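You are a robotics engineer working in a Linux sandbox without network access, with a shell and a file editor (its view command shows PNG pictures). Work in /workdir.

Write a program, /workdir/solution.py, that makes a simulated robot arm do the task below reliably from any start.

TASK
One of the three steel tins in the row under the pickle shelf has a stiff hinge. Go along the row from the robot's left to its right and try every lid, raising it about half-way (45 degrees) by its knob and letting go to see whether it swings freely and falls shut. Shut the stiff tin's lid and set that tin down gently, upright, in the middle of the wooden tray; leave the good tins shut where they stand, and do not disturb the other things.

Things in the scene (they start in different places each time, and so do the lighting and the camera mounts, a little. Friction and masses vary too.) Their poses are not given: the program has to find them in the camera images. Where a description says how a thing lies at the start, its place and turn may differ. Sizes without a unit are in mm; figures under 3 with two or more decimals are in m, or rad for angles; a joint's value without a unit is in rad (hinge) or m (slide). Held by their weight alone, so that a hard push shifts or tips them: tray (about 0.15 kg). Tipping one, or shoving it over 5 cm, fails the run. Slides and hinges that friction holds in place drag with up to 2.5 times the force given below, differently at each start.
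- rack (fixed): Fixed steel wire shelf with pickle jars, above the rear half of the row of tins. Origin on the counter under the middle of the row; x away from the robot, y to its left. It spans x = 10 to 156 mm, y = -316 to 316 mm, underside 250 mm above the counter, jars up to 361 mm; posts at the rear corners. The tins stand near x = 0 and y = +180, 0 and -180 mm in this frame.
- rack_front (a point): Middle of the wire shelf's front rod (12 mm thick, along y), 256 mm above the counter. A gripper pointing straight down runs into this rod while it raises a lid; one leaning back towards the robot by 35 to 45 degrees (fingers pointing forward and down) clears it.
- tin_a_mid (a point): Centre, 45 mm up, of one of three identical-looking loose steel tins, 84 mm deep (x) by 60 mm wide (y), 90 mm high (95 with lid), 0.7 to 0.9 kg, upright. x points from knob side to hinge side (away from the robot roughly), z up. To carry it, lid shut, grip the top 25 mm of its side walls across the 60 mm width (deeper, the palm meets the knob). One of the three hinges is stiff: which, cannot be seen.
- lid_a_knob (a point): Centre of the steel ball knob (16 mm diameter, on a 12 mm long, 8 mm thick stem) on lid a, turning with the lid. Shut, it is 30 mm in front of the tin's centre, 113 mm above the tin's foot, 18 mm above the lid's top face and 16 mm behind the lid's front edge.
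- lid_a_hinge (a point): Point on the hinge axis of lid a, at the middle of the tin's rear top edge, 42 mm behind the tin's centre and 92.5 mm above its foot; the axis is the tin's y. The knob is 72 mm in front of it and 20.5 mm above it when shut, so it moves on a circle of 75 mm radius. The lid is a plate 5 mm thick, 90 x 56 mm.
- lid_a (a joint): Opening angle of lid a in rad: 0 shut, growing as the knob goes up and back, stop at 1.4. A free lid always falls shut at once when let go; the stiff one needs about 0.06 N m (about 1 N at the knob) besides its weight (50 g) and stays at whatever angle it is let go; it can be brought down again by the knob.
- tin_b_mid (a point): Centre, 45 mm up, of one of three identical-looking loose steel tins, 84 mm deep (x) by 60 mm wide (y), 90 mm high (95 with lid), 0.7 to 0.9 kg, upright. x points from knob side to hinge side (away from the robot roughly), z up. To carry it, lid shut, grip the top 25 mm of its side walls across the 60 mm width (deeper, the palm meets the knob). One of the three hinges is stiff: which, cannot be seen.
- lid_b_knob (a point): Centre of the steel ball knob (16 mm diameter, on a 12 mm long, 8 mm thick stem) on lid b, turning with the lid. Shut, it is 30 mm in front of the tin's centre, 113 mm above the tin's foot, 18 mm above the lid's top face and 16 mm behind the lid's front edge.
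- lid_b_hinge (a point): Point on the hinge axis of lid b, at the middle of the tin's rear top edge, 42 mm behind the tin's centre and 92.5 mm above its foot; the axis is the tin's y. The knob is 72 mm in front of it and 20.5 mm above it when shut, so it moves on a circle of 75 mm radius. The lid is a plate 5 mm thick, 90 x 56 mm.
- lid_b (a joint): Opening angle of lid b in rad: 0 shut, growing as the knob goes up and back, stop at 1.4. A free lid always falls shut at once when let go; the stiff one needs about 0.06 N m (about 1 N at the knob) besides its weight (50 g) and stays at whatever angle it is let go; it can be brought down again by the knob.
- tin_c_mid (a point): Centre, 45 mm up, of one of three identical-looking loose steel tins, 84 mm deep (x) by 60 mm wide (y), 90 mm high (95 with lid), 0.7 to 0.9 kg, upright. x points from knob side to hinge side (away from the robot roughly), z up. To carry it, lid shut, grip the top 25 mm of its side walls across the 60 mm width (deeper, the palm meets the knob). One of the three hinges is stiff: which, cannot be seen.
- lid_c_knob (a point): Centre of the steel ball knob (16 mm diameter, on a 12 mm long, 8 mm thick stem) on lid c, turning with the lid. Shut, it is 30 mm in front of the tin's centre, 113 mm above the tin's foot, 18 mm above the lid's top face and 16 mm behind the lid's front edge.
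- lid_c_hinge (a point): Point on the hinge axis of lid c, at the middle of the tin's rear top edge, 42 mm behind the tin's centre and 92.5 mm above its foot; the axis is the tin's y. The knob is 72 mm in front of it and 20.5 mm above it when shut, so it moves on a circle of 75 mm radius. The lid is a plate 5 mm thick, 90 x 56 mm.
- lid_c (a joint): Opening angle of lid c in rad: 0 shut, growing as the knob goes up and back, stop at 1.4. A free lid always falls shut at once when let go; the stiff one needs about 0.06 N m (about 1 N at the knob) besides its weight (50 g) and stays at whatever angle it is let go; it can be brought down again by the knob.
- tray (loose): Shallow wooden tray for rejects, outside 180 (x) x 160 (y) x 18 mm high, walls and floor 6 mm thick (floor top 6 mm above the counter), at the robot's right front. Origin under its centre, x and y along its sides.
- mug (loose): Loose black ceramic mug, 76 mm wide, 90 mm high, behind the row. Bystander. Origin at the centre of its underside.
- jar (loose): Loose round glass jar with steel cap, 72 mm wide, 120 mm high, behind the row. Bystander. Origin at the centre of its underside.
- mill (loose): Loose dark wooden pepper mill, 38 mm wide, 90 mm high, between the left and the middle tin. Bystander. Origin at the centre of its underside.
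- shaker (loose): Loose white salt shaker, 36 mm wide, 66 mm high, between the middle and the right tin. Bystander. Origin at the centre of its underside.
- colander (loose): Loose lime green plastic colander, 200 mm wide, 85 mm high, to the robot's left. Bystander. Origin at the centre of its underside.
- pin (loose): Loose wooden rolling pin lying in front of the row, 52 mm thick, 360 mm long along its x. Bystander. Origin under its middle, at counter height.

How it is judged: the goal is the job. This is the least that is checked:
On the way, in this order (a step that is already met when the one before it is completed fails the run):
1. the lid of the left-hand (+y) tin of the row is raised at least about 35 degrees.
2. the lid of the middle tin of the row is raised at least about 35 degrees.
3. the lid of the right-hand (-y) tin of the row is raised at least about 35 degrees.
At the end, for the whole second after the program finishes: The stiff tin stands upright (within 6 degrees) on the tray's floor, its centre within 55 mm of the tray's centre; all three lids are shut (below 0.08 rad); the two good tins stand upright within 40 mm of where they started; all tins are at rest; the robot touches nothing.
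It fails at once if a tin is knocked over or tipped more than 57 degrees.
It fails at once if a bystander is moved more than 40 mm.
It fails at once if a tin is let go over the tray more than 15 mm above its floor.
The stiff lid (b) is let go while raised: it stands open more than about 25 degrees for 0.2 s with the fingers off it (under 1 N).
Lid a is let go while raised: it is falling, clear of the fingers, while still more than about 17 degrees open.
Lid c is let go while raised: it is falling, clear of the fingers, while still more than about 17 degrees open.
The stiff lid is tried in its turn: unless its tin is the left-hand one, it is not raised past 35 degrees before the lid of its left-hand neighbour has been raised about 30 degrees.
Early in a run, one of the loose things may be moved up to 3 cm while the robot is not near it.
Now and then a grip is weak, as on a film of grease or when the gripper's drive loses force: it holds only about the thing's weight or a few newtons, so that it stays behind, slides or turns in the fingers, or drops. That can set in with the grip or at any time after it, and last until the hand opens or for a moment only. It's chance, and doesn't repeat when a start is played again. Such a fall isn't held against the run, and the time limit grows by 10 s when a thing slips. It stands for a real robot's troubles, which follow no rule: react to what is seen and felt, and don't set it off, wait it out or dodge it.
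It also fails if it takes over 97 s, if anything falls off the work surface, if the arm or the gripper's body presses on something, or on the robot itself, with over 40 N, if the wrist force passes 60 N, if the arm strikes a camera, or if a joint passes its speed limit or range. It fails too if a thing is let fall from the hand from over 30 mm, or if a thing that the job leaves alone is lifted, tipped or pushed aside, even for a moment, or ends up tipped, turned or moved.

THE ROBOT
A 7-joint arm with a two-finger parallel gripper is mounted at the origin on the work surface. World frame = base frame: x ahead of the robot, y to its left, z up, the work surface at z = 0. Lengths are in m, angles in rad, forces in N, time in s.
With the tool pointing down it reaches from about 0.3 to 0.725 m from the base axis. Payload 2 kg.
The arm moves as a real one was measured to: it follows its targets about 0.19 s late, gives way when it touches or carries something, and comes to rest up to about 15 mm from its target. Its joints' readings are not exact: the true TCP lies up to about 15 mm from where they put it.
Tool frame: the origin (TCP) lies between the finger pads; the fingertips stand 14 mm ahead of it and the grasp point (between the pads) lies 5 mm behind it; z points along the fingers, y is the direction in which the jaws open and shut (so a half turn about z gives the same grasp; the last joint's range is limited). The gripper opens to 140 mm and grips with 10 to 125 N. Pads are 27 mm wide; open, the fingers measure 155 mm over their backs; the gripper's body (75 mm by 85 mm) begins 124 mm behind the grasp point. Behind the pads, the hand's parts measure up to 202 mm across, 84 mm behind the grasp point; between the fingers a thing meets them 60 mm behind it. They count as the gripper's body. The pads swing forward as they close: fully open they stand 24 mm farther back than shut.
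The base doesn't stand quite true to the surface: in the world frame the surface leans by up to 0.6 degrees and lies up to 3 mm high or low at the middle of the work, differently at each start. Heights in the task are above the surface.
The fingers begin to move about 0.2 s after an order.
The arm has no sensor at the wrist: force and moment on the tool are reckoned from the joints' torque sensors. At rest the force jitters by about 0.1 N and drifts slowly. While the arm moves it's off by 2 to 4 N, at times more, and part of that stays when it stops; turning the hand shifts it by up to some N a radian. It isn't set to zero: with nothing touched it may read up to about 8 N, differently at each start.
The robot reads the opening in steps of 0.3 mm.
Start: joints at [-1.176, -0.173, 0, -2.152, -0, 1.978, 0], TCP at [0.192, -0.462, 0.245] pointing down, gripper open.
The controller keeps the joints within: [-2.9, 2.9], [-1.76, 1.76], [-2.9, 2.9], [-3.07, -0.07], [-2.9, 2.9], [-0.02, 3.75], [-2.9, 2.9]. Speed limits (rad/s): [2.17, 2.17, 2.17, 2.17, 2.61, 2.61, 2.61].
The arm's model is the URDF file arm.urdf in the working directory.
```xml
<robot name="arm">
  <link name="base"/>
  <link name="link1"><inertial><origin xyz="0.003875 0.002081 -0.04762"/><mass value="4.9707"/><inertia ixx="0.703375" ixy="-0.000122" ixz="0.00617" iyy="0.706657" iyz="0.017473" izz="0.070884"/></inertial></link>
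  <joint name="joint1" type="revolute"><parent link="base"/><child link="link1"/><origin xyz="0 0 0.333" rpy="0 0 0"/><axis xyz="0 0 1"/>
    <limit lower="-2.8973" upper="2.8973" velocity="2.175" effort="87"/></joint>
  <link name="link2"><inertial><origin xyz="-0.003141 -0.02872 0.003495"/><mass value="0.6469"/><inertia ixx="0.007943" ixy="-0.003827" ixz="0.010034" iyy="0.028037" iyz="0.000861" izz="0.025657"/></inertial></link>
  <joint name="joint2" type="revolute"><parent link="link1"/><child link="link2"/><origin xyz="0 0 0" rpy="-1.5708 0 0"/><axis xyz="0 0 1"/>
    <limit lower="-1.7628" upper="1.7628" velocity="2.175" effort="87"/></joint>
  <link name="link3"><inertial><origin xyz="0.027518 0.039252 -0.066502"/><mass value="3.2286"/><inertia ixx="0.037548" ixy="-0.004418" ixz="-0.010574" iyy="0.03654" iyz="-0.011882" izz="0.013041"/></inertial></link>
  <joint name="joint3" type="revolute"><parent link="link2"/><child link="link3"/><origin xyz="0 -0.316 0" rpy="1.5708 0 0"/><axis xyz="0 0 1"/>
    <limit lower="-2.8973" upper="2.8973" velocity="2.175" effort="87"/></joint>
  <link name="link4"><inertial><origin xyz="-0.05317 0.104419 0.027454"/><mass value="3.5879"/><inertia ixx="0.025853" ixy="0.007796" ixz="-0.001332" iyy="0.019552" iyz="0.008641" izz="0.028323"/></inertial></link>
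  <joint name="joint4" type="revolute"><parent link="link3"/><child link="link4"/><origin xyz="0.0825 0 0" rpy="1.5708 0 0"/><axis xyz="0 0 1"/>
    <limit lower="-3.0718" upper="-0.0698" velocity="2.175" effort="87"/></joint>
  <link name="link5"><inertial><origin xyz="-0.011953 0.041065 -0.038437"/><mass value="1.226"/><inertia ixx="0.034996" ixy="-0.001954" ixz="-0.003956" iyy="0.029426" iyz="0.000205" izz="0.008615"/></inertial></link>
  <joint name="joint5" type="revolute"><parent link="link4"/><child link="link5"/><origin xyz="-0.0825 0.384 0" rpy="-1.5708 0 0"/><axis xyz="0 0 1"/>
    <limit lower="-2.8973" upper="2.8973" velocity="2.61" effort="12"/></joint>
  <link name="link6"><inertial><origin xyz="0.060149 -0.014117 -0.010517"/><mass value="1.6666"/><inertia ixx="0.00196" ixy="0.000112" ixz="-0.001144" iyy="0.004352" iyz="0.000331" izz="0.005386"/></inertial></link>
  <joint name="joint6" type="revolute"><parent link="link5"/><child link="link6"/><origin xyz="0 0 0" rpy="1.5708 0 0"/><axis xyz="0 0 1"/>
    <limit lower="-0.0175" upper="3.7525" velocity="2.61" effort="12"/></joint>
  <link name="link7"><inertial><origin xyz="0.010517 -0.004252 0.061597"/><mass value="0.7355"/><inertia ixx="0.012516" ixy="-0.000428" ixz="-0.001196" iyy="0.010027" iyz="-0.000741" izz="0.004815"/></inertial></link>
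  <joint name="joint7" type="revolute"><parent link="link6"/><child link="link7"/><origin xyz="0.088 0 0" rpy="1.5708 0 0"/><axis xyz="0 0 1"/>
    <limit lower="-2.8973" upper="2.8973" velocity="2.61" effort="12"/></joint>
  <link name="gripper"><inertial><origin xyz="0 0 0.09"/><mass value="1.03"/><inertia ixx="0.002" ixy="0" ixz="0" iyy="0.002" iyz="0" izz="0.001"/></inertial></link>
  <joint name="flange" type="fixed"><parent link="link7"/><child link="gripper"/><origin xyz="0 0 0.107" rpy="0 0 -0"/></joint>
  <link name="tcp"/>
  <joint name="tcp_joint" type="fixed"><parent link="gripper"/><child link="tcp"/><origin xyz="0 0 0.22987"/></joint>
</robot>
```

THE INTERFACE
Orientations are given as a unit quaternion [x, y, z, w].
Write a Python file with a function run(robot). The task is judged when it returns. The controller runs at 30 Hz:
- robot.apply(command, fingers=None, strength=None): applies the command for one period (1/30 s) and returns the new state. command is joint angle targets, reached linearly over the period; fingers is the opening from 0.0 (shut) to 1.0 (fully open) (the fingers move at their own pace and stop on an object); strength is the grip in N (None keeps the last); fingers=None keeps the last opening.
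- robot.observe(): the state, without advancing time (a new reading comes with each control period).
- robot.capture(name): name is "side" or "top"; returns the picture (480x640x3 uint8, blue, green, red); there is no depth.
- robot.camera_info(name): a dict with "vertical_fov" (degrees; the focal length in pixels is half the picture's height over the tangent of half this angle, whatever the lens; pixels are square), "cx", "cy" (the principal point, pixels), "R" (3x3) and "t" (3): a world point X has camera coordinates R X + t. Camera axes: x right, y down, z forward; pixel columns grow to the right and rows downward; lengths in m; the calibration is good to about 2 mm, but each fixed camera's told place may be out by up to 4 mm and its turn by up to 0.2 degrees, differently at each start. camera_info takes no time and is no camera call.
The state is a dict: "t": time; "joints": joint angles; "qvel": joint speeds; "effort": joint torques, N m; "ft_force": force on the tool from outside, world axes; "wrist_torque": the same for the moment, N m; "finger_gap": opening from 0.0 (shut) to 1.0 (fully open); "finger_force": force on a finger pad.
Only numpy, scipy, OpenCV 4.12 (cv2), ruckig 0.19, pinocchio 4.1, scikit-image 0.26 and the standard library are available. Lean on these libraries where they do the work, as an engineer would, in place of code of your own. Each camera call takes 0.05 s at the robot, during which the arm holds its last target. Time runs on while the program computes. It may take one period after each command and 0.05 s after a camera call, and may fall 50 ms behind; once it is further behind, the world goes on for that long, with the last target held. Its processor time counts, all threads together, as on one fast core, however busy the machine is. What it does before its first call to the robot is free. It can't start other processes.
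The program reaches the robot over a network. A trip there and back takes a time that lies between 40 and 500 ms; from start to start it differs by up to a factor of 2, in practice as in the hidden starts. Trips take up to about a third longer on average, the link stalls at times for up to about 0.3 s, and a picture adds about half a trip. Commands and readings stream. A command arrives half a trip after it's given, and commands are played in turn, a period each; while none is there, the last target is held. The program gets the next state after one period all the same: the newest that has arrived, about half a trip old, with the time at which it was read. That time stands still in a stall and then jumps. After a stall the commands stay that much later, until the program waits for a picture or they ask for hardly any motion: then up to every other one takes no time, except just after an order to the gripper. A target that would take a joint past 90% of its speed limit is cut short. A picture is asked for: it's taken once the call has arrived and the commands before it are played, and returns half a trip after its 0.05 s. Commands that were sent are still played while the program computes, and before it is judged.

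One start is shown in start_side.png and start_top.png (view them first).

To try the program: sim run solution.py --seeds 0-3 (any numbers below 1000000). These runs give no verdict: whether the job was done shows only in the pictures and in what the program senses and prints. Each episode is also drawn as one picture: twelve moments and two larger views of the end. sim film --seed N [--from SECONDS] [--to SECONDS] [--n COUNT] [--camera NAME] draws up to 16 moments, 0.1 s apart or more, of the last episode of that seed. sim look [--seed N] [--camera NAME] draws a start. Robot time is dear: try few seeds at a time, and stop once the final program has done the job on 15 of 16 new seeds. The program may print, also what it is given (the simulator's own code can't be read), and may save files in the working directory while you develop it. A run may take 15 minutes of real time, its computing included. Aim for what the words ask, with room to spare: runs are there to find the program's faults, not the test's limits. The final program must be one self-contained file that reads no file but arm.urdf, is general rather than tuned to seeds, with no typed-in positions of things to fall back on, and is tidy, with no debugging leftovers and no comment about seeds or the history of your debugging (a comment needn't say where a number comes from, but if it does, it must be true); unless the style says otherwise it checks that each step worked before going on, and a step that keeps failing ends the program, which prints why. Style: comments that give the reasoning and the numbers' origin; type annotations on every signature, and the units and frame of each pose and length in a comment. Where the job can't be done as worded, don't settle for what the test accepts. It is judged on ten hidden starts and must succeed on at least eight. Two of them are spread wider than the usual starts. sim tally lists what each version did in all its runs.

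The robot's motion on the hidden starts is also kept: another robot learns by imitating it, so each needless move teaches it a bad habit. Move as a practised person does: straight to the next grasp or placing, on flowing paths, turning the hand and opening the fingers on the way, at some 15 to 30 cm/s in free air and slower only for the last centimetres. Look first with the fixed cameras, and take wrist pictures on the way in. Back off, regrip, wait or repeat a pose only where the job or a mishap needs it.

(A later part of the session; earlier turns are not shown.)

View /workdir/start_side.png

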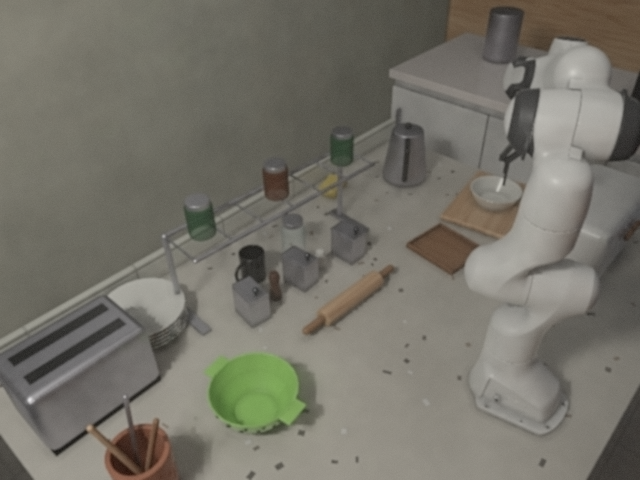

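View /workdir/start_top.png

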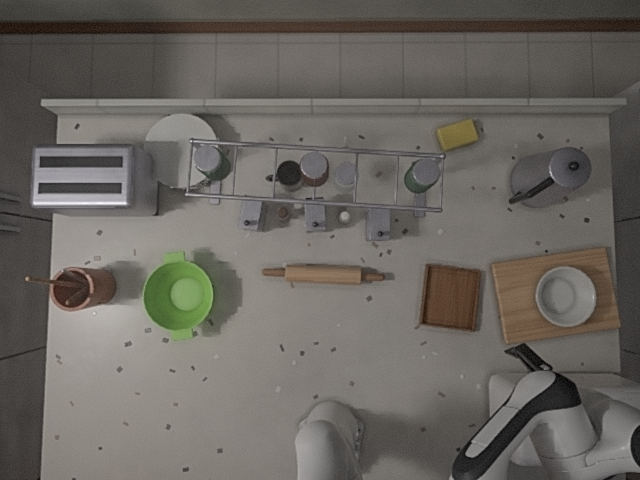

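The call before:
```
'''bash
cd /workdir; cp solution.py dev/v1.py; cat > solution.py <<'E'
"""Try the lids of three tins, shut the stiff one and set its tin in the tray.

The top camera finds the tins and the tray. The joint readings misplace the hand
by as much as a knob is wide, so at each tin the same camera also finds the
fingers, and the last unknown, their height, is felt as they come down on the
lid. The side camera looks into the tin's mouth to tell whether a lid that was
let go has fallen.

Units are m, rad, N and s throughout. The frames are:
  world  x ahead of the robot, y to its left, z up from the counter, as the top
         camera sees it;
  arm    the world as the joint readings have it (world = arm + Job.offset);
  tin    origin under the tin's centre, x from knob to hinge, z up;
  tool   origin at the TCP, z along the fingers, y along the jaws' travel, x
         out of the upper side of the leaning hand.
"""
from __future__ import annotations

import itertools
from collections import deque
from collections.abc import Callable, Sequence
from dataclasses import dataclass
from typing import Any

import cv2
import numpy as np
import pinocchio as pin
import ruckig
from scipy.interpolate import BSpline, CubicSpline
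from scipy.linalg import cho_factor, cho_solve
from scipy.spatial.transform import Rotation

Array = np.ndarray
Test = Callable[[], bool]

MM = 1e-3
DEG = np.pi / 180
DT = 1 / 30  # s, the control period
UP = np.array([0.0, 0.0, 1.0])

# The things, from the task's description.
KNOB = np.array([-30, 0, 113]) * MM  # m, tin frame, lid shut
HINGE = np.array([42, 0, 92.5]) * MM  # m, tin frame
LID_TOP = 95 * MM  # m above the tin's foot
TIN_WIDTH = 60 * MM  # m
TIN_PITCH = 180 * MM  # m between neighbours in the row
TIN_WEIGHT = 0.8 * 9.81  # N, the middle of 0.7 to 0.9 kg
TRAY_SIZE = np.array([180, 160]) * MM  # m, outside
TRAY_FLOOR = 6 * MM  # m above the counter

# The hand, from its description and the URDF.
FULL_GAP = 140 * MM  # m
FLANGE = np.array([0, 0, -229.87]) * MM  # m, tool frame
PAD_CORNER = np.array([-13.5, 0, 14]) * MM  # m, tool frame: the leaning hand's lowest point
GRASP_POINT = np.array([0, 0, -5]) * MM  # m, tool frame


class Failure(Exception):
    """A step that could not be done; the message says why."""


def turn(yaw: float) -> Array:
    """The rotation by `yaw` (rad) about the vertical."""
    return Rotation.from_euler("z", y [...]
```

```text
0 [-12.7  -5.7 -10.7] [0. 0. 0.] [0.9 0.5 0.4] [1.   1.   1.   0.27 0.08 0.05] [ 0.364 -0.314] -6.0 [0. 0.] 0.05 0.10 0.007 0.015
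1 [4.2 5.2 6.2] [0. 0. 0.] [0.1 0.  0.7] [1.   1.   1.   0.23 0.21 0.15] [ 0.504 -0.218] 6.0 [0. 0.] 0.05 0.12 0.009 0.014
2 [ -4.2 -11.2 -10.2] [ 0.  0. -1.] [0.1 0.1 0.4] [1.   1.   1.   0.87 0.36 0.18] [ 0.372 -0.338] -6.0 [0. 0.] 0.03 0.09 0.008 0.012
3 [ 7.6  1.6 -4.4] [-1.  0.  0.] [0.5 0.3 0.1] [1.   1.   1.   0.26 0.2  0.11] [ 0.444 -0.334] -12.0 [0. 0.] 0.04 0.09 0.016 0.017
4 [-10.6  -7.6  -5.6] [0. 0. 0.] [0.1 0.3 0.1] [1.   1.   1.   0.75 0.19 0.17] [ 0.46  -0.278] 6.0 [0. 0.] 0.05 0.13 0.011 0.015
5 [-6.6 -7.6  3.4] [ 0. -1.  0.] [0.1 0.3 0.3] [1.   1.   1.   0.46 0.21 0.15] [ 0.42 -0.25] 18.0 [0. 0.] 0.05 0.11 0.008 0.014
6 [ 2. -4.  3.] [0. 0. 0.] [0.3 0.6 0.4] [1.   1.   1.   0.27 0.06 0.04] [ 0.448 -0.334] 18.0 [0. 0.] 0.04 0.11 0.009 0.014
7 [-2.1 -8.1  1.9] [ 0.  0. -1.] [0.3 0.7 1. ] [1.   1.   1.   0.47 0.31 0.3 ] [ 0.428 -0.242] -6.0 [0. 0.] 0.04 0.11 0.010 0.014
8 [ 1.6  0.6 -2.4] [ 0. -1.  0.] [0.4 0.1 0.4] [1.   1.   1.   0.27 0.22 0.16] [ 0.432 -0.362] 0.0 [0. 0.] 0.05 0.11 0.009 0.014
9 [ 9.2 -1.8  8.2] [0. 0. 0.] [0.  0.3 0.3] [1.   1.   1.   0.38 0.22 0.2 ] [ 0.508 -0.282] -6.0 [0. 0.] 0.05 0.12 0.010 0.015
10 [ 0.9 -2.1 -7.1] [ 0.  1. -1.] [1.1 0.1 1.1] [1.   1.   1.   0.48 0.27 0.22] [ 0.384 -0.274] -12.0 [0. 0.] 0.05 0.11 0.010 0.015
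11 [-5.9 -0.9 -9.9] [0. 0. 1.] [0.3 0.1 0.1] [1.   1.   1.   0.49 0.3  0.16] [ 0.328 -0.282] -12.0 [0. 0.] 0.05 0.11 0.010 0.015
12 [-8.7 -2.7 -0.7] [0. 1. 0.] [0.1 0.6 0.3] [1.   1.   1.   0.81 0.42 0.28] [ 0.336 -0.262] -12.0 [0. 0.] 0.05 0.10 0.008 0.014
13 [-9.7  2.3 -3.7] [ 0.  0. -1.] [0.  0.6 0.4] [1.   1.   1.   0.25 0.22 0.21] [ 0.432 -0.254] -6.0 [0. 0.] 0.05 0.10 0.010 0.016
14 [ 4.4  7.4 -2.6] [0. 0. 0.] [0.1 0.4 0.1] [1.   1.   1.   0.84 0.2  0.19] [ 0.364 -0.278] -6.0 [0. 0.] 0.06 0.12 0.010 0.016
15 [ 0.7 -7.3  0.7] [0. 0. 0.] [0.  0.6 0.5] [1.   1.   1.   0.31 0.25 0.22] [ 0.532 -0.338] -6.0 [0. 0.] 0.05 0.11 0.008 0.013
16 [4.7 5.7 1.7] [0. 0. 0.] [0.1 0.1 0.1] [1.   1.   1.   0.41 0.21 0.18] [ 0.416 -0.326] 6.0 [0. 0.] 0.05 0.11 0.009 0.015
17 [ 0.4 -8.6 -3.6] [ 0.  0. -1.] [0.3 0.3 0.3] [1.   1.   1.   0.26 0.13 0.1 ] [ 0.488 -0.322] 12.0 [0. 0.] 0.05 0.12 0.011 0.016
```

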